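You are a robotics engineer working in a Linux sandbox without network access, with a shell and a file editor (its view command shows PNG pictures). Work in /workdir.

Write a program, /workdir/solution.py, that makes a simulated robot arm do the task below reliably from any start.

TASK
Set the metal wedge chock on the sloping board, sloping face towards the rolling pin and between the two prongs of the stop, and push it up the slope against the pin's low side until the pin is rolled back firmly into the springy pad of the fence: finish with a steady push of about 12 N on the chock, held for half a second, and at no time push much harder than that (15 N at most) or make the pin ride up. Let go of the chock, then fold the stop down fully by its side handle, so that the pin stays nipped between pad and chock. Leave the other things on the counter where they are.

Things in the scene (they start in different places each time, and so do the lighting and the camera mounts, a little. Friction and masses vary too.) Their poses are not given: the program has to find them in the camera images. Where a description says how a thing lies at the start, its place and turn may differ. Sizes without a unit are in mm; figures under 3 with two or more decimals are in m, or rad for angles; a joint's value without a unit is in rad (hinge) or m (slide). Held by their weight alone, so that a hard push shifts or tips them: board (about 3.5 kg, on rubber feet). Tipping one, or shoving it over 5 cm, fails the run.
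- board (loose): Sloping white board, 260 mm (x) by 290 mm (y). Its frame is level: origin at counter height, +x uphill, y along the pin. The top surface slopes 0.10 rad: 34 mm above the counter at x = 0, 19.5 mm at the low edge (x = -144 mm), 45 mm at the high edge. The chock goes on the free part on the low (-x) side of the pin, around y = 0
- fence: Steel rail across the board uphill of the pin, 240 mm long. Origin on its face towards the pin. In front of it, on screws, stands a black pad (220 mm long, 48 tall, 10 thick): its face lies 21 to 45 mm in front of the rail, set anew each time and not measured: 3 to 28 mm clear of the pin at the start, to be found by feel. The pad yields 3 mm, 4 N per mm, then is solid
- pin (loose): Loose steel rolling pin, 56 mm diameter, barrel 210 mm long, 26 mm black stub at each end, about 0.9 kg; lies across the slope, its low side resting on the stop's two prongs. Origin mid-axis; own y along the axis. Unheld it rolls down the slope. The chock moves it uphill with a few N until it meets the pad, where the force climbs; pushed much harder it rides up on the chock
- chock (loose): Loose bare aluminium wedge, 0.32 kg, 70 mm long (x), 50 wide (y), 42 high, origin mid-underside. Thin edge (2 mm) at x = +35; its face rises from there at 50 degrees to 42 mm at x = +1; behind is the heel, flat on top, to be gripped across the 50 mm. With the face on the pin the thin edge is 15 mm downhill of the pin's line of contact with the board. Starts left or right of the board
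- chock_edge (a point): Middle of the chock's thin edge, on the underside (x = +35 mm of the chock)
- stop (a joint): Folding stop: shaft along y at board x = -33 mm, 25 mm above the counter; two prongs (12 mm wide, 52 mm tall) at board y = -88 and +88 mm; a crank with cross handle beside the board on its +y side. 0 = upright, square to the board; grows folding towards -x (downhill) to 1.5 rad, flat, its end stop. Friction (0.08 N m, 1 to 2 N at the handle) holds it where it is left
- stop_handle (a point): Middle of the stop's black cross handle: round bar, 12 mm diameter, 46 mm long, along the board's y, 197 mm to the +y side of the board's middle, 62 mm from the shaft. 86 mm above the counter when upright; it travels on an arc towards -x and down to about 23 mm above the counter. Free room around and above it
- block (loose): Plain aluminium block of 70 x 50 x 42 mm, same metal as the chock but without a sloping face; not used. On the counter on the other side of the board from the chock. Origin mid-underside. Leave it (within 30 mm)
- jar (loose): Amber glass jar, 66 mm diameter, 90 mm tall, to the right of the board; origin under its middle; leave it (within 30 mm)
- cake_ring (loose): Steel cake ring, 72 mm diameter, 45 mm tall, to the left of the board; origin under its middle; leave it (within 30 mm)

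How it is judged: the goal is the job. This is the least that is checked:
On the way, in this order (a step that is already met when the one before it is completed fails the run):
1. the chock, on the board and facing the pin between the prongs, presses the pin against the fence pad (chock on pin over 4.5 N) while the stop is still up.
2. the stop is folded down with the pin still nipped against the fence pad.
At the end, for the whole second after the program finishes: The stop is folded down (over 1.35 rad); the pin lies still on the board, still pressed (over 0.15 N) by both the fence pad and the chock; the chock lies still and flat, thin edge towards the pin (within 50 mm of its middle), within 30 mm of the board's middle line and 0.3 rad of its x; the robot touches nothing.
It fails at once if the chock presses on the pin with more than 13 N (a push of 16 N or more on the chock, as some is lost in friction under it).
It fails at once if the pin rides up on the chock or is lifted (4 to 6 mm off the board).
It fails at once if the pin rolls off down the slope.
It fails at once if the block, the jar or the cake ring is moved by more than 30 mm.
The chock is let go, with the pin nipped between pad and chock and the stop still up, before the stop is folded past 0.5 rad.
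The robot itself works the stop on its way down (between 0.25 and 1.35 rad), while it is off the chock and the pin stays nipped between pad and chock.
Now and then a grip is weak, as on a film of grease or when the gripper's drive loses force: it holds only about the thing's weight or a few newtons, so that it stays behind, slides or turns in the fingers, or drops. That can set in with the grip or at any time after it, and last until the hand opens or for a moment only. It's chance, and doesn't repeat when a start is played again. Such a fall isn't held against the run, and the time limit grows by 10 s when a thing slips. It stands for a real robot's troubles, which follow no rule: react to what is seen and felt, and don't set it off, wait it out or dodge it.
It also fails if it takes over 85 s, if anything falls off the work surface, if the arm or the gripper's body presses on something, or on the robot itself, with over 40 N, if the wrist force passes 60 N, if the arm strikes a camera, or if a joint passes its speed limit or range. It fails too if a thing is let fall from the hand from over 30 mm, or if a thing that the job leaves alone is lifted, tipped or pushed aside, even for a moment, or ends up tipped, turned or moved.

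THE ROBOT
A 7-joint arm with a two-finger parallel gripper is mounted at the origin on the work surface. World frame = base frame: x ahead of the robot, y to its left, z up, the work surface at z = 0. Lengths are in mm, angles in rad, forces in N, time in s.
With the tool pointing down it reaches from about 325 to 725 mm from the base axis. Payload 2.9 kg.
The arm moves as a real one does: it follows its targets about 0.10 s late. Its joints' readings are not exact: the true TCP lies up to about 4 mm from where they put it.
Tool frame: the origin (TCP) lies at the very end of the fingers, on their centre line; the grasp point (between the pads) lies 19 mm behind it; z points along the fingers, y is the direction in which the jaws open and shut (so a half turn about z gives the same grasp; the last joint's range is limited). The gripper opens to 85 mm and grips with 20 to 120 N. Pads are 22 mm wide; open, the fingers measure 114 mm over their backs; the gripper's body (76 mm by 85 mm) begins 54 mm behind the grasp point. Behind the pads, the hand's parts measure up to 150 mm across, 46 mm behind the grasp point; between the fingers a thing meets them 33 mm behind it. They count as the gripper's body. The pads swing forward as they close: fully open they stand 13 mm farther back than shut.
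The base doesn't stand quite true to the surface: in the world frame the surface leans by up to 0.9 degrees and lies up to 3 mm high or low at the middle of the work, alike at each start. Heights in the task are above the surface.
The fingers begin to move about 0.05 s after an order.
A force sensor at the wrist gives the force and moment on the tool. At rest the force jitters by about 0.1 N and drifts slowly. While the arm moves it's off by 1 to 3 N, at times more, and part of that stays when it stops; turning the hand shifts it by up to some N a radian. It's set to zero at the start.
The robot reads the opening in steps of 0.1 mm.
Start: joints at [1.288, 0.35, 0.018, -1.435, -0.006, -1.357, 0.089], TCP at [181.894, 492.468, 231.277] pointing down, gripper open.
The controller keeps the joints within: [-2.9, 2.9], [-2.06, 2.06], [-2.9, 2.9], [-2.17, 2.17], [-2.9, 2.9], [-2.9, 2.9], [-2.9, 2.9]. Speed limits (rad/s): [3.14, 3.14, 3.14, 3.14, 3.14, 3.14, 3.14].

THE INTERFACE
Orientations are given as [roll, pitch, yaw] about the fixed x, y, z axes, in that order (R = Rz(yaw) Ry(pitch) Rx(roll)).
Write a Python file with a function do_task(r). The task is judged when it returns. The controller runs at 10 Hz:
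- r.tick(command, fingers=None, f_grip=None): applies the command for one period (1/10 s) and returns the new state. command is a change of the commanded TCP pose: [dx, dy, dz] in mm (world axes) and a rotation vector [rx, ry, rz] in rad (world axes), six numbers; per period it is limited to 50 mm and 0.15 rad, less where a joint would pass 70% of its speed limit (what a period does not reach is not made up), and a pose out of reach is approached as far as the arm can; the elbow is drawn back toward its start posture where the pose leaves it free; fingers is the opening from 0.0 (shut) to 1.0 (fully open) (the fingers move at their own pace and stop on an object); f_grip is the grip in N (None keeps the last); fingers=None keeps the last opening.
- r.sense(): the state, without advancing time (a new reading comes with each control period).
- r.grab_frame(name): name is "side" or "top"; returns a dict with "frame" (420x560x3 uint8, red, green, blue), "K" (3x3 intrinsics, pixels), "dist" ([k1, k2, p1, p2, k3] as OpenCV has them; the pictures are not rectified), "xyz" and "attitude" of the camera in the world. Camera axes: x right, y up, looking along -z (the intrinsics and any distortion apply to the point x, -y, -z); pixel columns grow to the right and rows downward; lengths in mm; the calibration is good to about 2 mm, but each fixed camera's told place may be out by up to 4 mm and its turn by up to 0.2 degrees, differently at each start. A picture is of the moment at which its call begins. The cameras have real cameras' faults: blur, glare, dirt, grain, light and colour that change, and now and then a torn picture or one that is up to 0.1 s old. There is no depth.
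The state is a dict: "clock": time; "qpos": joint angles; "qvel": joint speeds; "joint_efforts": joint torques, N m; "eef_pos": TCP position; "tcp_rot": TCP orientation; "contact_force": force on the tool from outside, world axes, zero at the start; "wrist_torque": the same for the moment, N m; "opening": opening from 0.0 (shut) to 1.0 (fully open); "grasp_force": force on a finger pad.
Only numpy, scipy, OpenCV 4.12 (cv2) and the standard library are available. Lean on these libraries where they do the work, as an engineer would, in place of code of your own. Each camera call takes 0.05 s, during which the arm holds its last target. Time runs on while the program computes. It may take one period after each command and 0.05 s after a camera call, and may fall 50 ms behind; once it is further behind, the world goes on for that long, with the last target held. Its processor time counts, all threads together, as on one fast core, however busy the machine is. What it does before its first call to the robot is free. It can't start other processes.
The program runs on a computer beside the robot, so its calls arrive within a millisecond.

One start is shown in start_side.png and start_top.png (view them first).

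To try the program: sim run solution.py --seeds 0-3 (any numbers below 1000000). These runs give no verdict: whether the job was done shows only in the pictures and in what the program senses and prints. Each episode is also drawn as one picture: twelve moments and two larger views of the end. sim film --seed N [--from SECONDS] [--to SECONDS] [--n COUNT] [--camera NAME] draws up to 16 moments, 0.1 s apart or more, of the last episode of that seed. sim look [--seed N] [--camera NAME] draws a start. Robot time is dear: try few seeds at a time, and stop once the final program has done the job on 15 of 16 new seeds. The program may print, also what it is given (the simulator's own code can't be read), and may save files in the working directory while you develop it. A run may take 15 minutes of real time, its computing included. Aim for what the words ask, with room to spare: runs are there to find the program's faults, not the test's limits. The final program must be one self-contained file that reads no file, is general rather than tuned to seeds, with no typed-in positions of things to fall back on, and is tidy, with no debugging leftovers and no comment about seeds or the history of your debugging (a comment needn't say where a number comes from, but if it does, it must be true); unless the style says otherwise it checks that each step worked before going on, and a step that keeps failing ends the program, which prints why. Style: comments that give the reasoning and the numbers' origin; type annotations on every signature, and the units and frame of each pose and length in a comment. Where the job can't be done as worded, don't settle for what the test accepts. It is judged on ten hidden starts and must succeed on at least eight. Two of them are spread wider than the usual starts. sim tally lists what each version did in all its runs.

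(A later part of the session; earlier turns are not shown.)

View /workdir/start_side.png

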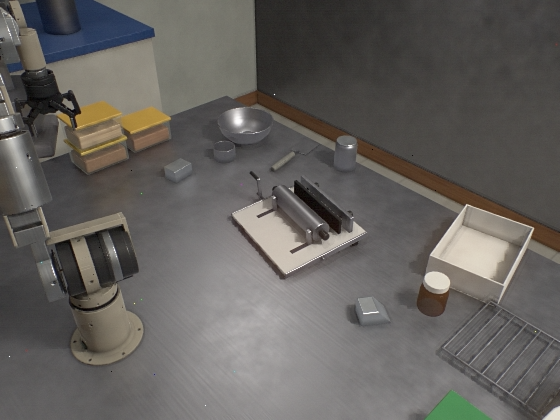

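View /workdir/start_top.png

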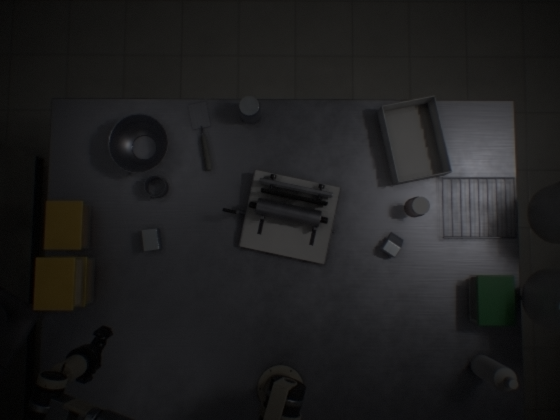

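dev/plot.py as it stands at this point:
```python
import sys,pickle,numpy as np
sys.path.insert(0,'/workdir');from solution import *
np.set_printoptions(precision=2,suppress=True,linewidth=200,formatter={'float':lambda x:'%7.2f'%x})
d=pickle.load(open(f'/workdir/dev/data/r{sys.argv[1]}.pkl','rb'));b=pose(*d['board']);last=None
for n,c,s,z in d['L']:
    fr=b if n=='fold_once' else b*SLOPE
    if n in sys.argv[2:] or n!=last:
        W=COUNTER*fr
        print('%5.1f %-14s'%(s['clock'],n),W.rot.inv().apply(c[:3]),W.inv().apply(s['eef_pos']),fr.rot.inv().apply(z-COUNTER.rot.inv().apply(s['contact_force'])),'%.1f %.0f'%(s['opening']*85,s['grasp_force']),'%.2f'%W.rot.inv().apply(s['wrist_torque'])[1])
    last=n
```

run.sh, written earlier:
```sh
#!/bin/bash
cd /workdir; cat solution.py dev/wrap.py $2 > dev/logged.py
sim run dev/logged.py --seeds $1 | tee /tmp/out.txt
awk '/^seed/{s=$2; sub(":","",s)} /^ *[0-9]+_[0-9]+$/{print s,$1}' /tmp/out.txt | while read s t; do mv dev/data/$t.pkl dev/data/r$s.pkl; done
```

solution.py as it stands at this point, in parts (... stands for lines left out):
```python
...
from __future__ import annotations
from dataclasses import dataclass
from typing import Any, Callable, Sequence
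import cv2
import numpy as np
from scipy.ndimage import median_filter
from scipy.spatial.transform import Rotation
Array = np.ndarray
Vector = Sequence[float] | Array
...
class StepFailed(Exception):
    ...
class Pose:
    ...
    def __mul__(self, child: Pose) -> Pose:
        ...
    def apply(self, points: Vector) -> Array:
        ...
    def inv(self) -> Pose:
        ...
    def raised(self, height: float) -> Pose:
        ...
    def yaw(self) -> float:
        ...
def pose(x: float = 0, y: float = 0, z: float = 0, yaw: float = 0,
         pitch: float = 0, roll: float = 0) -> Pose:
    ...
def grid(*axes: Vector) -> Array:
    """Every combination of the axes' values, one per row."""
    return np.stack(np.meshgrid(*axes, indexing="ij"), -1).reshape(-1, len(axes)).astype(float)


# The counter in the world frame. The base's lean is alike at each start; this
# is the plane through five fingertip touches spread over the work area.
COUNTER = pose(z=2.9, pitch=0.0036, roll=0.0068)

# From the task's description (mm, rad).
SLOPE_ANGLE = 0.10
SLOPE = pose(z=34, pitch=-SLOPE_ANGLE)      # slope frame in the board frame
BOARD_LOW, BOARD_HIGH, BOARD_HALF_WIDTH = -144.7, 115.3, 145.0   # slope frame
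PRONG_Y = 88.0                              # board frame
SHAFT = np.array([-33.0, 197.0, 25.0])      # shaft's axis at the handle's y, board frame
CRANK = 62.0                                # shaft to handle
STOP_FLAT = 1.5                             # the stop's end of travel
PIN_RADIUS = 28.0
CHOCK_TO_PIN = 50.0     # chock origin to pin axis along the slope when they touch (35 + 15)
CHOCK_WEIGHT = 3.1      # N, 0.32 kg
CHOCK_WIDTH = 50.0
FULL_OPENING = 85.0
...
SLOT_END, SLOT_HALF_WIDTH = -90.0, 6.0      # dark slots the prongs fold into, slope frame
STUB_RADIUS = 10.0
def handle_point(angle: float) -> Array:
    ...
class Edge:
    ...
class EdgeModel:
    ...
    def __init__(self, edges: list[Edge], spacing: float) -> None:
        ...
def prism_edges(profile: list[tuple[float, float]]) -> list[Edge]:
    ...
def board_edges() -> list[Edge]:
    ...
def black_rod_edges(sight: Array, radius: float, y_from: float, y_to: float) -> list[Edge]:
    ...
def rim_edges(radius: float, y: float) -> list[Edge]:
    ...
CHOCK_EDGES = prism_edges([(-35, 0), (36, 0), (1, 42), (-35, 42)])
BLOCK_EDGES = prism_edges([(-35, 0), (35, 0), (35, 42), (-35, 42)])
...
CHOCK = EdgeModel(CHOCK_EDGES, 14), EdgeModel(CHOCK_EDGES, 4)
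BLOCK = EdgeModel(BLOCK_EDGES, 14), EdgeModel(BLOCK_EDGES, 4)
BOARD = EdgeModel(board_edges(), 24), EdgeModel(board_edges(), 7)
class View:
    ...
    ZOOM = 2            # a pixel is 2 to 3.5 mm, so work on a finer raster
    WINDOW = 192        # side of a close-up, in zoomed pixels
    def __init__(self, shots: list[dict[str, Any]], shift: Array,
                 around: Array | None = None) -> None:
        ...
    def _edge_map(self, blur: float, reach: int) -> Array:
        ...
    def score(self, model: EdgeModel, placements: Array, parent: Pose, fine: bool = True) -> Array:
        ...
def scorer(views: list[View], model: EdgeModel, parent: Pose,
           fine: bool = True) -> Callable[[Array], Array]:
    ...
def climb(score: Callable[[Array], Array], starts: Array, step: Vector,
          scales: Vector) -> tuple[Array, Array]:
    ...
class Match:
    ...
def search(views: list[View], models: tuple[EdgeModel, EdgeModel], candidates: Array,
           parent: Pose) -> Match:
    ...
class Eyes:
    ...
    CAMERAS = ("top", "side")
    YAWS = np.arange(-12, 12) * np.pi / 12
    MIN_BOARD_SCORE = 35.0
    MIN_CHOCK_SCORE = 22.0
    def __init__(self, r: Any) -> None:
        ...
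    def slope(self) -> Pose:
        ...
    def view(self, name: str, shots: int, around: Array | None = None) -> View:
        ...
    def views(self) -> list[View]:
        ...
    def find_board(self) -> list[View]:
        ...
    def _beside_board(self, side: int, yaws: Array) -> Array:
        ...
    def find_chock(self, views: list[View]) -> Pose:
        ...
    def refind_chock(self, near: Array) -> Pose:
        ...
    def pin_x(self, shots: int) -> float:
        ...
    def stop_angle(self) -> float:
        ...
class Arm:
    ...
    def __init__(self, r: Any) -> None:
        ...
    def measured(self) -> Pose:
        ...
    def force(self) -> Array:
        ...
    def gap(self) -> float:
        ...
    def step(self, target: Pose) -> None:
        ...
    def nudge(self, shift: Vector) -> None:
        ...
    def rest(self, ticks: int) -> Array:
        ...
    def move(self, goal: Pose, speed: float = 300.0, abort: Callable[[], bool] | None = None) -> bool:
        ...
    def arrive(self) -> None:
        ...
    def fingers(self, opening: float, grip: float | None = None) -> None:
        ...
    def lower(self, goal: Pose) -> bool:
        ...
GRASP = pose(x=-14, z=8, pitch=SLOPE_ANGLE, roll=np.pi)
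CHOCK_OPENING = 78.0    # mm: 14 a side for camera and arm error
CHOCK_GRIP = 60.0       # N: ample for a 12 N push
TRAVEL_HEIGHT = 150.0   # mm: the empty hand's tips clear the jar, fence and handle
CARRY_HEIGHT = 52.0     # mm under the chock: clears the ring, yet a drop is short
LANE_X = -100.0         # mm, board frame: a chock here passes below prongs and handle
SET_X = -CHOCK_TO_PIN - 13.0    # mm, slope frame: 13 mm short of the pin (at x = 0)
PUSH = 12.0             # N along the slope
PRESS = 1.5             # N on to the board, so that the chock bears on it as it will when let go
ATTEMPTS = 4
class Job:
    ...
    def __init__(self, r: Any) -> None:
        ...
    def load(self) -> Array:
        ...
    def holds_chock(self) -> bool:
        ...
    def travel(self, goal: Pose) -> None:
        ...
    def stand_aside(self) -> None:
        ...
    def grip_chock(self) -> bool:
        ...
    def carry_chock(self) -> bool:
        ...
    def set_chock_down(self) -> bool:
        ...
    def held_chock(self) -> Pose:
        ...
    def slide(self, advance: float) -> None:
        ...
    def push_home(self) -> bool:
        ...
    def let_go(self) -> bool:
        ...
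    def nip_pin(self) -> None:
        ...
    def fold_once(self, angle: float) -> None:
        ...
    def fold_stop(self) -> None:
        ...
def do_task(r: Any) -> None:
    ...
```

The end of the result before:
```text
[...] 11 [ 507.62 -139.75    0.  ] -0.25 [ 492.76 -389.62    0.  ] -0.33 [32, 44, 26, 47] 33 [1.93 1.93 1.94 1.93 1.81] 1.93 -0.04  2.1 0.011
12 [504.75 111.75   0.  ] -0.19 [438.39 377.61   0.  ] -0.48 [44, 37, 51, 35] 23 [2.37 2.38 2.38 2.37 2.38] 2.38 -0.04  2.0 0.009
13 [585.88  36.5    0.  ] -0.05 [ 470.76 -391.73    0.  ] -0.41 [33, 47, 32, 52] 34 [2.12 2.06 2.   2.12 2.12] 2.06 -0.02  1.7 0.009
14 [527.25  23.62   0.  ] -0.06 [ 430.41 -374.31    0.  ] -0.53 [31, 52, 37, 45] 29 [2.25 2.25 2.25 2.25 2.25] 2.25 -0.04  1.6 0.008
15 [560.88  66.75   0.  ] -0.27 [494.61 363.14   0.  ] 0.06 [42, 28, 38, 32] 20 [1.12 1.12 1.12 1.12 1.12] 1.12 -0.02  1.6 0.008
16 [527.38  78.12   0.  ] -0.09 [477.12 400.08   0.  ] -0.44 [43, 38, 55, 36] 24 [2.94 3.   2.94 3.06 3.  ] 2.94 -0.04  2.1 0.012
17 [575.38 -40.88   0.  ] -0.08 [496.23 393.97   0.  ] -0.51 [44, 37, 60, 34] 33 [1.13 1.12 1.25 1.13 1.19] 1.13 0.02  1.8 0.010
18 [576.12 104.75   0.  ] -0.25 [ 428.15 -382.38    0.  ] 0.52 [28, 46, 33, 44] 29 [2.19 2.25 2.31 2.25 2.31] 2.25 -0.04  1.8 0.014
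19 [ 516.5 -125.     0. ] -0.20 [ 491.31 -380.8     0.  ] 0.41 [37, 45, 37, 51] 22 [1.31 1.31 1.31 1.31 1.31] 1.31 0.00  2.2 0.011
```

```bash
cd /workdir; sed -i 's/z=2.9, pitch=0.0036, roll=0.0068/z=3.0, pitch=0.0041, roll=0.0069/' solution.py; dev/run.sh 14; python3 dev/plot.py 14 set_chock_down push_home let_go fold_once
```

```text
seed 14: ran (53.87 s, 1.27 s of it while the program computed)
  peaks (forces smoothed over 0.04 s; joint_speed as a share of its limit): {'wrist_N': 13.01, 'joint_speed': 0.46}
  printed:
    board [527.25   23.625   0.   ] -0.05812499999999937 chock [ 430.21306946 -374.5           0.        ] -0.5284354074043748 2.19 -0.039999999999999994
    touch [-6.29565327e+01  1.61274477e-02 -1.19979095e+00]
    lag -15.2 [-62.8  -0.   -1.4]
    lag -12.4 [-59.9  -0.1  -1.2]
    lag -9.5 [-57.1   0.1  -1.2]
    lag -7.3 [-54.7  -0.1  -1.3]
    lag -4.2 [-51.8   0.   -1.2]
    lag -3.0 [-50.8   0.   -1.3]
    lag -2.5 [-49.5  -0.   -1.3]
    lag -2.8 [-47.6  -0.   -1.3]
    lag -2.5 [-45.6   0.1  -1.3]
    lag -2.3 [-43.8   0.4  -1.3]
    lag -2.5 [-42.    0.8  -1.3]
    lag -2.9 [-39.6   0.9  -1.3]
    lag -3.0 [-36.3  -0.8  -1.2]
    lag -2.5 [-35.6  -0.7  -1.3]
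    lag -2.6 [-33.8  -0.6  -1.3]
    lag -2.6 [-32.   -0.5  -1.3]
    lag -2.1 [-30.2  -0.4  -1.3]
    lag -2.1 [-28.5  -0.2  -1.3]
    lag -1.7 [-26.7  -0.1  -1.3]
    lag -2.1 [-24.7  -0.1  -1.3]
    lag -2.4 [-23.1  -0.1  -1.3]
    pin 29.69 29.93 30.060000000000002 29.810000000000002
    handle gap 10.824063231850115
    fold end 1.4100000000000006 [-91.94799704 196.07405724  21.71294129]
    stop 1.4600000000000002 pin 29.81
    1799218518992_5272
seed 14 drawn, picture: /workdir/pics/film_27_14.png
1 run
  2.2 grip_chock     [   2.11   -2.93   -0.49] [-353.68  450.72  225.25] [   0.32    0.05    0.04] 79.5 0 0.02
 10.2 carry_chock    [   0.35    0.00    3.47] [ -88.64 -396.98  -17.42] [   0.57   -0.15    3.29] 49.1 64 -0.08
 14.1 set_chock_down [   0.00    0.00    0.00] [ -76.04   -1.15   15.03] [   0.01   -0.12    3.33] 49.1 64 0.03
 14.2 set_chock_down [   0.00    0.00    0.00] [ -75.79   -1.01   15.13] [  -0.08    0.15    3.02] 49.1 64 0.03
 14.2 set_chock_down [   0.00    0.00    0.00] [ -75.89   -0.42   15.09] [  -0.07    0.09    3.29] 49.1 64 0.03
 14.3 set_chock_down [   0.00    0.00    0.00] [ -76.29   -0.24   15.09] [   0.28    0.05    3.30] 49.1 64 0.03
 14.4 set_chock_down [   0.00    0.00    0.00] [ -76.54   -0.12   15.08] [   0.21   -0.05    3.18] 49.1 64 0.03
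 14.6 set_chock_down [   0.00    0.00   -0.40] [ -76.66   -0.05   15.00] [   0.68    0.08    3.27] 49.1 64 0.01
 14.7 set_chock_down [   0.00    0.00   -0.40] [ -76.91   -0.04   14.66] [   0.46    0.45    2.96] 49.1 64 0.02
 14.8 set_chock_down [   0.00    0.00   -0.40] [ -77.18   -0.07   14.27] [   0.52    0.42    2.93] 49.1 64 0.02
 14.8 set_chock_down [   0.00    0.00   -0.40] [ -77.44   -0.12   13.89] [   0.19    0.18    3.09] 49.1 64 0.02
 14.9 set_chock_down [   0.00    0.00   -0.40] [ -77.70   -0.16   13.52] [   0.69    0.03    2.54] 49.1 64 0.02
 15.1 set_chock_down [   0.00    0.00   -0.40] [ -77.63   -0.15   13.10] [   0.56    0.76    2.54] 49.1 64 0.01
 15.2 set_chock_down [   0.00    0.00   -0.40] [ -77.35   -0.07   12.69] [   0.03    0.43    2.93] 49.1 64 0.01
 15.2 set_chock_down [   0.00    0.00   -0.40] [ -77.22   -0.04   12.27] [   0.46    0.36    2.99] 49.1 64 0.02
 15.3 set_chock_down [   0.00    0.00   -0.40] [ -77.13   -0.02   11.86] [   0.67    0.53    2.92] 49.1 64 0.02
 15.4 set_chock_down [   0.00    0.00   -0.40] [ -77.07   -0.01   11.45] [   0.58    0.25    2.89] 49.1 64 0.03
 15.6 set_chock_down [   0.00    0.00   -0.40] [ -77.03    0.00   11.05] [   0.35    0.65    2.86] 49.1 64 0.03
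 15.7 set_chock_down [   0.00    0.00   -0.40] [ -77.01    0.01   10.65] [   0.52   -0.01    2.91] 49.1 64 0.03
 15.8 set_chock_down [   0.00    0.00   -0.40] [ -76.99    0.01   10.25] [   0.87    0.13    3.08] 49.1 64 0.03
 15.8 set_chock_down [   0.00    0.00   -0.40] [ -76.98    0.01    9.84] [   0.62    0.03    2.95] 49.1 64 0.02
 15.9 set_chock_down [   0.00    0.00   -0.40] [ -76.97    0.02    9.44] [   0.79   -0.00    2.98] 49.1 64 0.03
 16.1 set_chock_down [   0.00    0.00   -0.40] [ -76.97    0.02    9.04] [   0.91    0.27    2.65] 49.1 64 0.02
 16.1 set_chock_down [   0.00    0.00   -0.40] [ -76.96    0.02    8.64] [   0.64    0.01    2.89] 49.1 64 0.02
 16.2 set_chock_down [   0.00    0.00   -0.40] [ -76.96    0.02    8.24] [   0.67    0.25    2.72] 49.1 64 0.03
 16.4 set_chock_down [   0.00    0.00   -0.40] [ -76.96    0.02    7.84] [   0.20    0.39    3.01] 49.1 64 0.02
 16.4 set_chock_down [   0.00    0.00   -0.40] [ -76.96    0.02    7.44] [   0.29    0.61    3.09] 49.1 64 0.03
 16.6 set_chock_down [   0.00    0.00   -0.40] [ -76.96    0.02    7.04] [   0.36   -0.05    2.94] 49.1 64 0.02
 16.6 set_chock_down [   0.00    0.00   -0.40] [ -76.96    0.02    6.80] [   0.37    0.03    1.08] 49.1 64 0.06
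 16.8 push_home      [   0.45   -0.00   -0.04] [ -76.95    0.01    6.77] [   0.18   -0.29   -0.62] 49.1 64 0.06
 16.9 push_home      [   0.45    0.00   -0.01] [ -76.89    0.01    6.70] [   1.91   -0.23   -4.21] 49.1 65 0.54
 16.9 push_home      [   0.45    0.00    0.04] [ -76.83    0.01    6.66] [   4.75   -0.48   -8.56] 49.1 65 1.16
 17.1 push_home      [   0.36    0.01    0.11] [ -76.79    0.00    6.64] [   6.65   -0.72  -10.72] 49.1 65 1.54
 17.1 push_home      [   0.27    0.01    0.14] [ -76.80    0.01    6.65] [   6.99   -0.68  -10.02] 49.1 65 1.56
 17.2 push_home      [   0.25    0.01    0.13] [ -76.80    0.01    6.66] [   7.58   -0.65   -9.50] 49.1 65 1.57
 17.4 push_home      [   0.22    0.01    0.12] [ -76.73    0.01    6.66] [   7.64   -0.78   -8.63] 49.1 65 1.55
 17.5 push_home      [   0.22    0.01    0.11] [ -76.73    0.00    6.67] [   8.04   -0.69   -8.25] 49.1 65 1.54
 17.6 push_home      [   0.20    0.01    0.10] [ -76.28   -0.03    6.68] [   7.00   -0.46   -6.22] 49.1 65 1.37
 17.7 push_home      [   0.25    0.01    0.07] [ -75.75   -0.08    6.69] [   5.75   -0.26   -4.52] 49.1 65 1.16
 17.8 push_home      [   0.31    0.00    0.05] [ -75.13   -0.14    6.70] [   4.87    0.11   -3.02] 49.1 64 0.97
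 17.9 push_home      [   0.36   -0.00    0.02] [ -73.93   -0.12    6.78] [   2.73    0.09    0.66] 49.1 64 0.37
 18.1 push_home      [   0.45   -0.00   -0.03] [ -72.57    0.24    6.88] [   0.41    0.30    2.70] 49.1 64 0.04
 18.1 push_home      [   0.45   -0.00   -0.06] [ -72.09    0.21    6.87] [   0.78    0.20    2.60] 49.1 64 0.13
 18.2 push_home      [   0.45   -0.00   -0.06] [ -71.79    0.18    6.87] [   0.69   -0.02    3.09] 49.1 64 0.06
 18.4 push_home      [   0.45    0.00   -0.07] [ -71.51    0.14    6.86] [   0.80    0.41    2.81] 49.1 64 0.07
 18.4 push_home      [   0.45   -0.01   -0.06] [ -71.28    0.11    6.83] [   0.84    0.19    2.36] 49.1 64 0.16
 18.6 push_home      [   0.45   -0.00   -0.06] [ -71.07    0.08    6.80] [   1.52    0.10    1.50] 49.1 64 0.30
 18.7 push_home      [   0.45   -0.00   -0.05] [ -70.77    0.04    6.77] [   2.39    0.25    0.22] 49.1 64 0.48
 18.8 push_home      [   0.45   -0.00   -0.03] [ -70.46    0.00    6.75] [   2.88    0.19   -0.66] 49.1 64 0.63
 18.9 push_home      [   0.45   -0.00   -0.01] [ -70.09   -0.04    6.73] [   3.43    0.30   -1.50] 49.1 64 0.76
 19.0 push_home      [   0.43   -0.00   -0.00] [ -69.66   -0.08    6.72] [   4.03    0.25   -2.02] 49.1 64 0.89
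 19.1 push_home      [   0.40   -0.00    0.01] [ -69.18   -0.11    6.72] [   4.21    0.45   -2.58] 49.1 64 0.95
 19.2 push_home      [   0.39   -0.01    0.02] [ -68.68   -0.13    6.71] [   4.63    0.64   -2.94] 49.1 64 0.99
 19.4 push_home      [   0.37   -0.01    0.02] [ -68.10   -0.13    6.72] [   4.61    0.72   -3.22] 49.1 64 1.02
 19.4 push_home      [   0.37   -0.01    0.03] [ -67.67   -0.12    6.72] [   4.32    0.57   -3.33] 49.1 64 1.01
 19.6 push_home      [   0.38   -0.01    0.03] [ -67.13   -0.10    6.73] [   4.28    0.63   -2.69] 49.1 64 0.92
 19.6 push_home      [   0.39   -0.01    0.02] [ -66.62   -0.06    6.75] [   3.93    0.81   -2.05] 49.1 64 0.85
 19.8 push_home      [   0.40   -0.01    0.01] [ -66.19   -0.02    6.75] [   3.55    0.52   -1.76] 49.1 64 0.80
 19.9 push_home      [   0.42   -0.01    0.00] [ -65.79    0.01    6.76] [   3.36    0.75   -1.52] 49.1 64 0.74
 20.0 push_home      [   0.43   -0.01    0.00] [ -65.34    0.04    6.76] [   3.25    0.36   -0.94] 49.1 64 0.71
 20.1 push_home      [   0.44   -0.01   -0.01] [ -65.06    0.05    6.76] [   3.82    0.45   -1.38] 49.1 64 0.76
 20.2 push_home      [   0.41   -0.01   -0.00] [ -64.98    0.05    6.73] [   4.38    0.10   -1.98] 49.1 64 0.92
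 20.3 push_home      [   0.38   -0.00    0.01] [ -64.89    0.04    6.71] [   5.27    0.04   -2.64] 49.1 64 1.12
 20.4 push_home      [   0.34   -0.00    0.02] [ -64.83    0.04    6.70] [   6.05    0.09   -3.41] 49.1 64 1.27
 20.5 push_home      [   0.30   -0.00    0.03] [ -64.81    0.04    6.70] [   6.83   -0.21   -4.10] 49.1 65 1.36
 20.6 push_home      [   0.26    0.00    0.04] [ -64.80    0.04    6.70] [   7.48   -0.10   -4.52] 49.1 65 1.44
 20.8 push_home      [   0.23    0.00    0.05] [ -64.74    0.04    6.70] [   7.72   -0.16   -4.58] 49.1 65 1.47
 20.9 push_home      [   0.21    0.00    0.05] [ -64.62    0.04    6.70] [   7.73   -0.38   -4.44] 49.1 65 1.48
 20.9 push_home      [   0.21    0.01    0.04] [ -64.33    0.03    6.70] [   7.52   -0.19   -3.23] 49.1 65 1.39
 21.1 push_home      [   0.22    0.00    0.03] [ -63.86    0.02    6.71] [   6.34    0.08   -2.84] 49.1 65 1.28
 21.1 push_home      [   0.28   -0.00    0.02] [ -63.47    0.01    6.71] [   6.55   -0.08   -2.53] 49.1 65 1.29
 21.3 push_home      [   0.27    0.00    0.02] [ -63.16   -0.00    6.71] [   6.07    0.04   -2.18] 49.1 65 1.24
 21.4 push_home      [   0.30   -0.00    0.01] [ -62.96   -0.01    6.71] [   6.51    0.17   -1.88] 49.1 65 1.23
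 21.5 push_home      [   0.27   -0.00    0.01] [ -62.61   -0.02    6.71] [   5.77    0.48   -1.85] 49.1 65 1.20
 21.6 push_home      [   0.31   -0.01    0.01] [ -62.21   -0.02    6.71] [   5.67    0.21   -1.10] 49.1 64 1.14
 21.7 push_home      [   0.32   -0.00   -0.01] [ -61.86   -0.02    6.72] [   5.39    0.43   -1.46] 49.1 64 1.14
 21.8 push_home      [   0.33   -0.01   -0.00] [ -61.56   -0.01    6.71] [   5.29    0.29   -1.48] 49.1 64 1.15
 21.9 push_home      [   0.34   -0.00   -0.00] [ -61.23   -0.00    6.71] [   5.54    0.42   -1.61] 49.1 64 1.16
 22.1 push_home      [   0.32   -0.01    0.00] [ -61.02    0.01    6.71] [   5.85    0.43   -1.55] 49.1 64 1.19
 22.1 push_home      [   0.31   -0.01    0.00] [ -60.72    0.02    6.71] [   5.87    0.52   -1.42] 49.1 64 1.19
 22.2 push_home      [   0.31   -0.01   -0.00] [ -60.35    0.04    6.71] [   5.87    0.77   -1.54] 49.1 64 1.16
 22.4 push_home      [   0.31   -0.01    0.00] [ -59.97    0.08    6.71] [   5.34    0.80   -1.47] 49.1 64 1.11
 22.4 push_home      [   0.33   -0.01   -0.00] [ -59.62    0.11    6.71] [   5.51    0.98   -1.12] 49.1 64 1.09
 22.6 push_home      [   0.32   -0.01   -0.01] [ -59.20    0.17    6.72] [   5.18    0.86   -0.86] 49.1 64 1.07
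 22.7 push_home      [   0.34   -0.01   -0.01] [ -58.98    0.20    6.71] [   5.13    0.73   -1.38] 49.1 64 1.12
 22.8 push_home      [   0.34   -0.01   -0.00] [ -58.77    0.23    6.71] [   5.40    0.82   -1.59] 49.1 64 1.17
 22.9 push_home      [   0.33   -0.01    0.00] [ -58.53    0.26    6.70] [   5.80    0.58   -1.91] 49.1 64 1.19
 23.0 push_home      [   0.31   -0.01    0.01] [ -58.19    0.31    6.70] [   5.83    0.70   -1.47] 49.1 64 1.17
 23.1 push_home      [   0.31   -0.01   -0.00] [ -57.78    0.38    6.71] [   5.42    0.80   -1.47] 49.1 64 1.11
 23.2 push_home      [   0.33   -0.01   -0.00] [ -57.23    0.50    6.72] [   5.40    1.04   -1.14] 49.1 64 1.07
 23.4 push_home      [   0.33   -0.02   -0.01] [ -56.98    0.55    6.72] [   5.17    1.10   -1.12] 49.1 64 1.06
 23.4 push_home      [   0.34   -0.02   -0.01] [ -56.75    0.60    6.71] [   5.43    0.92   -1.13] 49.1 64 1.09
 23.6 push_home      [   0.33   -0.01   -0.01] [ -56.51    0.65    6.71] [   5.22    0.98   -1.31] 49.1 64 1.14
 23.6 push_home      [   0.34   -0.01   -0.00] [ -56.25    0.70    6.70] [   5.79    1.09   -1.52] 49.1 64 1.16
 23.8 push_home      [   0.31   -0.02    0.00] [ -55.96    0.77    6.70] [   5.66    1.11   -1.51] 49.1 64 1.17
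 23.9 push_home      [   0.32   -0.02    0.00] [ -55.51    0.86    6.71] [   5.21    1.17   -1.38] 49.1 64 1.10
 24.0 push_home      [   0.34   -0.02   -0.00] [ -55.21    0.91    6.71] [   5.60    0.89   -1.09] 49.1 64 1.13
 24.1 push_home      [   0.32   -0.01   -0.01] [ -54.86    0.93    6.71] [   5.37    0.43   -1.01] 49.1 64 1.11
 24.2 push_home      [   0.33   -0.01   -0.01] [ -54.46    0.94    6.72] [   5.29    0.11   -0.71] 49.1 64 1.09
 24.3 push_home      [   0.34   -0.00   -0.01] [ -54.06    0.93    6.72] [   5.38    0.52   -0.69] 49.1 64 1.08
 24.4 push_home      [   0.33   -0.01   -0.01] [ -53.61    0.90    6.73] [   5.21   -0.09   -0.67] 49.1 64 1.03
 24.6 push_home      [   0.34    0.00   -0.01] [ -52.35    0.58    6.83] [   2.97   -0.65    2.62] 49.1 64 0.44
 24.6 push_home      [   0.45    0.01   -0.06] [ -51.46    0.10    6.94] [   1.81   -0.20    3.38] 49.1 64 0.32
 24.8 push_home      [   0.45    0.00   -0.07] [ -50.95   -0.32    6.87] [   2.12   -0.68    3.74] 49.1 64 0.35
 24.9 push_home      [   0.45    0.01   -0.08] [ -50.58   -0.63    6.86] [   1.76   -0.90    3.31] 49.1 64 0.35
 24.9 push_home      [   0.45    0.01   -0.07] [ -50.37   -0.80    6.83] [   2.27   -0.12    2.13] 49.1 64 0.42
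 25.1 push_home      [   0.45    0.00   -0.05] [ -50.27   -0.80    6.78] [   3.16   -0.03    1.08] 49.1 64 0.61
 25.2 push_home      [   0.44    0.00   -0.04] [ -50.16   -0.78    6.74] [   4.44    0.51   -0.48] 49.1 64 0.92
 25.3 push_home      [   0.38   -0.01   -0.02] [ -50.08   -0.77    6.71] [   5.72    0.94   -2.14] 49.1 64 1.20
 25.4 push_home      [   0.31   -0.01    0.01] [ -50.04   -0.76    6.70] [   6.47    0.83   -3.02] 49.1 64 1.32
 25.5 push_home      [   0.28   -0.01    0.02] [ -50.01   -0.75    6.70] [   7.42    0.49   -3.39] 49.1 65 1.38
 25.6 push_home      [   0.23   -0.01    0.03] [ -49.86   -0.74    6.70] [   7.51    0.50   -3.48] 49.1 65 1.41
 25.7 push_home      [   0.22   -0.01    0.03] [ -49.55   -0.71    6.70] [   7.16    0.54   -2.97] 49.1 65 1.34
 25.9 push_home      [   0.24   -0.01    0.02] [ -49.11   -0.66    6.70] [   6.92    0.63   -2.76] 49.1 65 1.32
 25.9 push_home      [   0.25   -0.01    0.02] [ -48.96   -0.65    6.71] [   6.65    0.50   -2.51] 49.1 65 1.29
 26.1 push_home      [   0.27   -0.01    0.02] [ -48.68   -0.62    6.71] [   6.58    0.54   -2.18] 49.1 65 1.28
 26.1 push_home      [   0.27   -0.01    0.01] [ -48.32   -0.59    6.71] [   6.27    0.59   -1.94] 49.1 65 1.23
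 26.2 push_home      [   0.29   -0.01    0.01] [ -48.03   -0.57    6.71] [   6.02    0.61   -2.10] 49.1 65 1.23
 26.4 push_home      [   0.30   -0.01    0.01] [ -47.78   -0.54    6.71] [   5.89    0.25   -1.96] 49.1 65 1.25
 26.5 push_home      [   0.31   -0.00    0.01] [ -47.40   -0.51    6.72] [   6.04    0.61   -1.74] 49.1 65 1.23
 26.6 push_home      [   0.30   -0.01    0.00] [ -47.17   -0.50    6.72] [   5.95    0.40   -1.85] 49.1 65 1.24
 26.7 push_home      [   0.30   -0.01    0.01] [ -46.89   -0.48    6.72] [   5.90    0.72   -1.73] 49.1 65 1.23
< truncated lines 156-231 >
...5    0.01    6.95] [  11.37    0.35   -2.54] 49.1 64 1.94
 34.7 push_home      [   0.03   -0.01    0.02] [ -36.55    0.01    6.97] [  10.96    0.60   -1.91] 49.1 64 1.87
 34.8 push_home      [   0.05   -0.01    0.01] [ -36.39    0.01    7.01] [  10.86    0.46   -0.23] 49.1 64 1.87
 34.9 push_home      [   0.06   -0.01   -0.02] [ -36.39    0.01    7.01] [  10.94    0.39   -0.31] 49.1 64 1.93
 35.0 push_home      [   0.05   -0.01   -0.02] [ -36.38    0.01    7.02] [  11.03    0.40   -0.49] 49.1 64 1.97
 35.1 push_home      [   0.05   -0.01   -0.02] [ -36.40    0.01    6.99] [  11.44   -0.03   -2.37] 49.1 64 2.01
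 35.2 push_home      [   0.03    0.00    0.01] [ -36.40    0.01    6.99] [  11.72   -0.13   -2.63] 49.1 64 2.03
 35.3 push_home      [   0.01    0.00    0.02] [ -36.39    0.01    6.99] [  11.61    0.24   -2.39] 49.1 64 2.04
 35.4 push_home      [   0.02   -0.00    0.01] [ -36.39    0.01    7.00] [  11.77    0.17   -2.49] 49.1 64 2.04
 35.5 push_home      [   0.01   -0.00    0.01] [ -36.39    0.01    7.00] [  11.73    0.10   -2.38] 49.1 64 2.04
 35.6 push_home      [   0.01   -0.00    0.01] [ -36.39    0.01    7.00] [  11.71   -0.06   -2.46] 49.1 64 2.04
 35.7 push_home      [   0.01    0.00    0.01] [ -36.39    0.01    7.00] [  11.83    0.43   -2.41] 49.1 64 2.04
 35.8 push_home      [   0.01   -0.01    0.01] [ -36.39    0.01    7.01] [  11.84    0.14   -2.35] 49.1 64 2.04
 36.1 let_go         [  -0.10   -0.00    0.01] [ -36.39    0.01    7.01] [  11.83    0.25   -2.30] 49.1 64 2.03
 36.2 let_go         [  -0.10   -0.00    0.01] [ -36.39    0.01    7.01] [  11.71    0.29   -2.28] 49.1 64 2.05
 36.3 let_go         [  -0.10   -0.00    0.01] [ -36.39    0.01    7.01] [  11.60   -0.14   -2.14] 49.1 64 2.03
 36.4 let_go         [  -0.10    0.00    0.01] [ -36.39    0.01    7.01] [  11.97    0.21   -2.43] 49.1 64 2.03
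 36.5 let_go         [  -0.10   -0.00    0.01] [ -36.39    0.01    7.01] [  11.69    0.13   -2.14] 49.1 64 2.04
 36.6 let_go         [  -0.10   -0.00    0.01] [ -36.39    0.01    7.01] [  11.69    0.02   -2.24] 49.1 64 2.03
 36.7 let_go         [  -0.10   -0.00    0.01] [ -36.39    0.01    7.01] [  11.60    0.23   -2.25] 49.1 64 2.04
 36.8 let_go         [  -0.10   -0.00    0.01] [ -36.39    0.01    7.01] [  11.59    0.00   -2.19] 49.1 64 2.03
 36.9 let_go         [  -0.10   -0.00    0.01] [ -36.39    0.01    7.01] [  11.76    0.29   -2.12] 49.1 64 2.04
 37.0 let_go         [  -0.10   -0.00    0.01] [ -36.39    0.01    7.01] [  11.72    0.31   -2.11] 49.1 64 2.04
 37.1 let_go         [  -0.10   -0.00    0.01] [ -36.39    0.01    7.01] [  11.66    0.20   -2.39] 49.1 64 2.03
 37.2 let_go         [  -0.10   -0.00    0.01] [ -36.39    0.01    7.01] [  11.82    0.34   -2.38] 49.1 64 2.03
 37.3 let_go         [  -0.10   -0.01    0.01] [ -36.39    0.01    7.01] [  11.61    0.09   -2.37] 49.1 64 2.04
 37.4 let_go         [  -0.10   -0.00    0.01] [ -36.39    0.01    7.01] [  11.56   -0.05   -2.19] 49.1 64 2.04
 37.5 let_go         [  -0.10    0.00    0.01] [ -36.39    0.01    7.01] [  11.75    0.29   -2.15] 49.1 64 2.03
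 37.6 let_go         [  -0.10   -0.00    0.01] [ -36.39    0.01    7.01] [  11.64    0.13   -2.16] 49.1 64 2.03
 37.7 let_go         [  -0.10   -0.00    0.01] [ -36.39    0.01    7.01] [  11.57    0.17   -2.34] 49.1 64 2.04
 37.8 let_go         [  -0.10   -0.00    0.01] [ -36.39    0.01    7.01] [  11.72    0.32   -2.28] 49.1 64 2.03
 37.9 let_go         [  -0.10   -0.00    0.01] [ -36.39    0.01    7.01] [  11.64    0.17   -2.15] 49.1 64 2.03
 38.0 let_go         [  -0.10   -0.00    0.01] [ -36.39    0.01    7.01] [  11.69    0.09   -2.15] 49.1 64 2.03
 38.3 let_go         [   0.00    0.00    0.00] [ -31.73    0.03    7.34] [  -5.32   -0.46    1.51] 54.8 0 -0.52
 38.4 let_go         [   0.00    0.00    0.00] [ -32.57   -0.28    7.57] [   0.58    0.45   -0.55] 69.1 0 0.01
 38.5 let_go         [   0.00    0.00    0.00] [ -32.49   -0.46    7.61] [  -0.34   -0.18   -0.64] 77.9 0 -0.01
 38.6 let_go         [   0.00    0.00    0.00] [ -32.45   -0.62    7.61] [   0.13    0.09   -0.72] 77.9 0 -0.02
 38.9 let_go         [   0.30    0.00    2.96] [ -32.38   -0.72    8.64] [   0.33    0.02   -0.00] 77.9 0 0.02
 39.0 let_go         [   0.83    0.00    8.28] [ -32.38   -0.92   11.71] [   0.02    0.97    0.70] 77.9 0 -0.05
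 39.1 let_go         [   1.20    0.00   11.97] [ -35.52   -1.28   19.06] [   0.23    1.13    1.38] 77.9 0 0.02
 39.2 let_go         [   1.33    0.00   13.28] [ -33.40   -0.69   31.35] [   0.29    0.35    0.58] 77.9 0 -0.01
 39.3 let_go         [   1.20    0.00   11.97] [ -31.15   -0.22   44.66] [   0.65    0.42    0.23] 77.9 0 -0.00
 39.4 let_go         [   0.83    0.00    8.28] [ -29.33   -0.36   56.42] [  -0.33    1.06    0.07] 77.9 0 -0.01
 39.5 let_go         [   0.30    0.00    2.96] [ -28.09   -0.50   64.38] [  -0.13    0.33   -0.86] 77.9 0 -0.01
 39.8 fold_once      [  -0.00   -0.00    3.43] [ -34.71   -0.62   99.19] [   0.12    0.31    0.07] 72.3 0 -0.00
 39.9 fold_once      [   0.00   -0.00    9.36] [ -34.85   -0.53  103.25] [  -0.19    0.12    0.70] 58.2 0 -0.00
 40.0 fold_once      [  -0.00   -0.00   12.78] [ -34.51   -0.68  112.71] [   0.52   -1.13    0.38] 45.3 0 -0.00
 40.1 fold_once      [  -0.00   -0.00   12.78] [ -34.14   -0.62  125.34] [   0.33    0.25    0.26] 45.0 0 -0.02
 40.2 fold_once      [  -0.00   -0.00    9.36] [ -33.92   -0.60  137.69] [   1.01    1.08   -0.52] 45.0 0 -0.00
 40.3 fold_once      [  -0.00   -0.00    3.43] [ -33.82   -1.17  146.46] [   0.79    0.06   -0.37] 45.0 0 -0.00
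 40.4 fold_once      [  -0.04    1.22    0.00] [ -34.02   -1.31  149.83] [   0.64    0.64   -0.02] 45.0 0 -0.01
 40.5 fold_once      [  -0.13    3.62   -0.00] [ -34.08    0.12  150.18] [   0.53    0.18   -0.05] 45.0 0 -0.00
 40.6 fold_once      [  -0.21    5.94   -0.00] [ -33.63    2.57  150.87] [   0.99    0.03   -0.27] 45.0 0 0.01
 40.7 fold_once      [  -0.29    8.11   -0.00] [ -32.34    6.66  152.05] [  -0.41    0.45   -0.19] 45.0 0 -0.02
 40.8 fold_once      [  -0.36   10.08   -0.00] [ -32.22   13.75  152.27] [   0.27    2.15    1.13] 45.0 0 0.00
 40.9 fold_once      [  -0.42   11.80    0.00] [ -32.53   24.63  152.26] [   0.26   -0.34    0.02] 45.0 0 0.02
 41.0 fold_once      [  -0.48   13.23   -0.00] [ -32.85   36.46  152.27] [   0.56    1.75   -0.82] 45.0 0 0.02
 41.1 fold_once      [  -0.52   14.34    0.00] [ -33.27   49.77  152.29] [   1.22    0.53    0.51] 45.0 0 0.02
 41.2 fold_once      [  -0.54   15.09    0.00] [ -33.66   64.16  152.30] [  -0.41   -0.05    1.04] 45.0 0 0.03
 41.3 fold_once      [  -0.56   15.47    0.00] [ -34.10   79.33  152.31] [  -0.08    0.57    0.94] 45.0 0 0.03
 41.4 fold_once      [  -0.56   15.47   -0.00] [ -34.66   95.17  152.32] [   0.40    0.19    1.54] 45.0 0 0.03
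 41.5 fold_once      [  -0.54   15.09    0.00] [ -35.48  111.65  152.39] [  -0.38   -1.54    1.20] 45.0 0 0.05
 41.6 fold_once      [  -0.52   14.34    0.00] [ -36.80  128.55  152.81] [  -0.14    1.09   -0.96] 45.0 0 0.05
 41.7 fold_once      [  -0.48   13.23    0.00] [ -38.20  143.20  153.21] [  -0.83    1.51    1.43] 45.0 0 0.05
 41.8 fold_once      [  -0.42   11.80    0.00] [ -39.61  155.69  153.66] [  -0.77    0.15    0.48] 45.0 0 0.08
 41.9 fold_once      [  -0.36   10.08   -0.00] [ -41.09  166.76  153.47] [  -0.61    0.89    1.07] 45.0 0 0.07
 42.0 fold_once      [  -0.29    8.11   -0.00] [ -41.48  176.67  153.60] [   0.65   -0.29   -0.50] 45.0 0 0.08
 42.1 fold_once      [  -0.21    5.94   -0.00] [ -41.78  184.66  153.64] [   0.36    0.20    0.16] 45.0 0 0.07
 42.2 fold_once      [  -0.13    3.62   -0.00] [ -41.99  190.50  153.65] [   0.06    0.54    0.24] 45.0 0 0.08
 42.3 fold_once      [  -0.04    1.22    0.00] [ -42.18  195.65  153.10] [  -0.38    0.11    0.08] 45.0 0 0.09
 42.4 fold_once      [   0.00   -0.00   -3.33] [ -41.61  197.33  151.58] [  -0.55    0.34   -0.41] 45.0 0 0.08
 42.5 fold_once      [  -0.00    0.00   -9.08] [ -39.47  197.54  148.12] [   0.36    0.57   -0.33] 45.0 0 0.09
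 42.6 fold_once      [  -0.00    0.00  -12.41] [ -38.12  198.30  139.79] [  -0.35   -0.08   -1.12] 45.0 0 0.07
 42.7 fold_once      [   0.00    0.00  -12.41] [ -39.44  197.82  126.33] [   0.34    1.71    0.12] 45.0 0 0.09
 42.8 fold_once      [  -0.00    0.00   -9.08] [ -40.36  197.36  113.62] [  -0.47    0.69    1.44] 45.0 0 0.10
 42.9 fold_once      [   0.00   -0.00   -3.33] [ -41.00  197.11  104.70] [  -0.91    1.51    1.29] 45.0 0 0.09
 43.0 fold_once      [   0.00    0.00    0.00] [ -41.12  197.11  101.13] [  -0.24    1.08    0.15] 45.0 0 0.08
 43.1 fold_once      [   0.00    0.00   -1.09] [ -41.18  197.05  100.35] [  -0.24    0.54   -0.30] 45.0 0 0.09
 43.2 fold_once      [   0.00    0.00   -3.05] [ -41.08  197.12   99.08] [   0.07    1.31    0.23] 45.0 0 0.08
 43.3 fold_once      [   0.00   -0.00   -4.41] [ -40.89  197.27   96.22] [  -0.26    0.80    0.51] 45.0 0 0.09
 43.4 fold_once      [   0.00   -0.00   -4.90] [ -41.11  197.14   91.70] [  -0.45    0.45    0.77] 45.0 0 0.08
 43.5 fold_once      [   0.00   -0.00   -4.41] [ -41.25  197.06   86.84] [  -0.52    0.01    0.03] 45.0 0 0.07
 43.6 fold_once      [   0.00    0.00   -3.05] [ -41.34  197.00   82.56] [  -0.71    0.70   -0.35] 45.0 0 0.08
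 43.7 fold_once      [   0.00    0.00   -1.09] [ -41.39  196.97   79.68] [  -0.22    0.54    0.40] 45.0 0 0.08
 43.8 fold_once      [   0.00    0.00    0.00] [ -41.41  196.94   78.51] [  -0.12    0.55    0.02] 45.0 0 0.09
 43.9 fold_once      [   0.00    0.00    0.00] [ -41.82  196.66   78.03] [  -0.12    0.67    0.04] 45.0 0 0.08
 44.0 fold_once      [   0.00    0.00    0.00] [ -42.32  196.33   77.63] [  -0.17    0.90   -0.03] 45.0 0 0.08
 44.1 fold_once      [   0.00    0.00    0.00] [ -42.82  195.99   77.23] [  -0.07    0.29   -0.32] 39.1 0 0.08
 44.2 fold_once      [   0.00    0.00    0.00] [ -42.71  195.87   77.04] [  -1.24    1.75    0.03] 24.4 1 -0.18
 44.3 fold_once      [   0.00    0.00    0.00] [ -40.65  195.97   77.91] [   0.58   -0.50   -1.27] 10.8 21 0.15
 44.4 fold_once      [   0.00    0.00    0.00] [ -40.69  195.99   77.93] [  -0.77    0.69   -0.14] 10.8 21 -0.07
 44.5 fold_once      [  -2.44    0.00   -0.42] [ -40.69  195.98   77.97] [  -0.93    0.33    0.92] 10.8 21 -0.10
 44.6 fold_once      [  -2.42    0.01   -0.56] [ -41.01  195.96   77.98] [  -2.36   -0.38    3.33] 10.8 21 -0.36
 44.7 fold_once      [  -2.37    0.04   -0.76] [ -42.24  196.01   77.44] [  -2.52    0.94   -6.27] 10.8 22 -0.59
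 44.8 fold_once      [  -2.43   -0.01   -0.50] [ -44.16  195.94   77.09] [  -3.17    0.29   -6.20] 10.8 22 -0.79
 44.9 fold_once      [  -2.41    0.02   -0.61] [ -46.80  195.92   76.60] [  -2.89    0.20   -5.28] 10.8 22 -0.89
 45.0 fold_once      [  -2.37    0.02   -0.75] [ -49.30  195.90   75.94] [  -3.14    0.06   -4.15] 10.8 21 -0.78
 45.1 fold_once      [  -2.32    0.03   -0.89] [ -52.94  195.91   74.60] [  -2.83    0.65   -4.04] 10.8 21 -0.81
 45.2 fold_once      [  -2.28    0.00   -0.99] [ -56.46  195.93   73.45] [  -3.24    1.18   -2.09] 10.8 21 -0.77
 45.3 fold_once      [  -2.20   -0.02   -1.15] [ -59.41  195.94   72.29] [  -4.70    1.62   -1.96] 10.8 21 -0.77
 45.4 fold_once      [  -2.13   -0.04   -1.27] [ -61.77  195.93   71.23] [  -4.91    1.58    0.53] 10.8 21 -0.98
 45.5 fold_once      [  -2.03   -0.04   -1.44] [ -64.04  195.94   70.07] [  -5.24    1.54    1.32] 10.8 21 -1.01
 45.6 fold_once      [  -1.95   -0.03   -1.55] [ -66.12  195.95   68.86] [  -4.75    1.25    0.54] 10.8 20 -0.97
 45.7 fold_once      [  -1.90   -0.02   -1.60] [ -68.08  195.96   67.56] [  -5.15    1.56   -0.44] 10.8 20 -0.81
 45.8 fold_once      [  -1.84   -0.03   -1.67] [ -70.08  195.96   66.11] [  -4.19    0.89   -1.62] 10.8 20 -0.91
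 45.9 fold_once      [  -1.81   -0.01   -1.70] [ -72.05  195.98   64.55] [  -3.35    1.52   -2.75] 10.8 20 -0.70
 46.0 fold_once      [  -1.78   -0.03   -1.73] [ -73.90  195.98   62.92] [  -3.03    2.04   -3.15] 10.8 20 -0.75
 46.1 fold_once      [  -1.71   -0.05   -1.79] [ -75.65  195.99   61.34] [  -2.80    2.05   -2.77] 10.8 20 -0.65
 46.2 fold_once      [  -1.63   -0.05   -1.87] [ -77.18  195.98   59.82] [  -3.25    2.01   -2.75] 10.8 20 -0.76
 46.3 fold_once      [  -1.54   -0.05   -1.94] [ -78.50  195.99   58.39] [  -3.59    2.00   -1.70] 10.8 20 -0.85
 46.4 fold_once      [  -1.43   -0.05   -2.03] [ -79.85  196.00   56.96] [  -4.47    3.01   -0.97] 10.8 20 -0.89
 46.5 fold_once      [  -1.31   -0.09   -2.11] [ -80.98  196.01   55.58] [  -4.54    2.86   -0.97] 10.8 20 -1.01
 46.6 fold_once      [  -1.21   -0.09   -2.17] [ -82.43  196.01   53.56] [  -4.40    2.73   -1.70] 10.8 20 -0.87
 46.7 fold_once      [  -1.14   -0.08   -2.21] [ -84.06  196.02   50.98] [  -3.57    3.85   -2.88] 10.8 20 -0.79
 46.8 fold_once      [  -1.09   -0.13   -2.23] [ -85.72  196.06   47.93] [  -3.50    3.47   -2.45] 10.8 20 -0.67
 46.9 fold_once      [  -0.99   -0.11   -2.28] [ -86.98  196.15   45.13] [  -2.81    3.21   -2.33] 10.8 20 -0.62
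 47.0 fold_once      [  -0.91   -0.10   -2.31] [ -87.97  196.21   42.54] [  -2.71    3.35   -2.53] 10.8 20 -0.67
 47.1 fold_once      [  -0.82   -0.11   -2.34] [ -88.94  196.20   40.01] [  -2.33    3.12   -3.05] 10.8 20 -0.64
 47.2 fold_once      [  -0.74   -0.10   -2.37] [ -89.75  196.19   37.57] [  -2.36    2.85   -2.89] 10.8 20 -0.72
 47.3 fold_once      [  -0.64   -0.09   -2.40] [ -90.43  196.17   35.17] [  -3.08    2.83   -3.03] 10.8 20 -0.72
 47.4 fold_once      [  -0.51   -0.09   -2.43] [ -90.98  196.16   32.79] [  -3.06    2.94   -3.25] 10.8 20 -0.76
 47.5 fold_once      [  -0.41   -0.09   -2.45] [ -91.40  196.14   30.41] [  -3.01    2.11   -3.11] 10.8 20 -0.74
 47.6 fold_once      [  -0.31   -0.06   -2.46] [ -91.69  196.12   28.00] [  -3.64    2.47   -3.61] 10.8 20 -0.90
 47.7 fold_once      [  -0.18   -0.07   -2.48] [ -91.91  196.10   25.58] [  -4.17    1.85   -3.07] 10.8 20 -0.98
 47.8 fold_once      [   0.09   -0.05   -0.63] [ -91.98  196.09   23.52] [  -4.83    1.52   -3.83] 10.8 20 -1.08
 47.9 fold_once      [   0.12   -0.03   -0.63] [ -91.99  196.08   22.61] [  -4.92    1.29   -3.70] 10.8 20 -1.09
 48.0 fold_once      [   0.13   -0.02   -0.63] [ -92.00  196.07   21.90] [  -4.67    1.01   -4.93] 10.7 20 -1.11
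 48.1 fold_once      [   0.13   -0.01   -0.63] [ -91.95  196.07   21.71] [  -2.88    1.07  -10.83] 10.7 20 -0.88
 48.2 fold_once      [   0.00   -0.00    0.50] [ -91.94  196.07   21.64] [  -2.50    0.93  -13.20] 10.7 20 -0.83
 48.3 fold_once      [   0.00    0.00    0.00] [ -94.15  196.57   20.22] [  -3.04    1.96   -1.06] 16.6 1 -0.42
 48.4 fold_once      [   0.00    0.00    0.00] [ -98.79  201.01   18.74] [   1.19    1.22    0.24] 31.5 0 0.13
 48.5 fold_once      [   0.00    0.00    0.00] [ -99.12  201.23   18.84] [  -0.43    1.12   -0.64] 35.9 0 0.07
 48.6 fold_once      [   0.00    0.00    0.00] [ -97.10  197.60   19.21] [  -0.02    1.38   -0.27] 35.9 0 0.11
 48.7 stand_aside    [   0.32    0.00    3.14] [ -96.86  195.84   -4.91] [  -0.30    0.67   -0.13] 35.9 0 0.08
```

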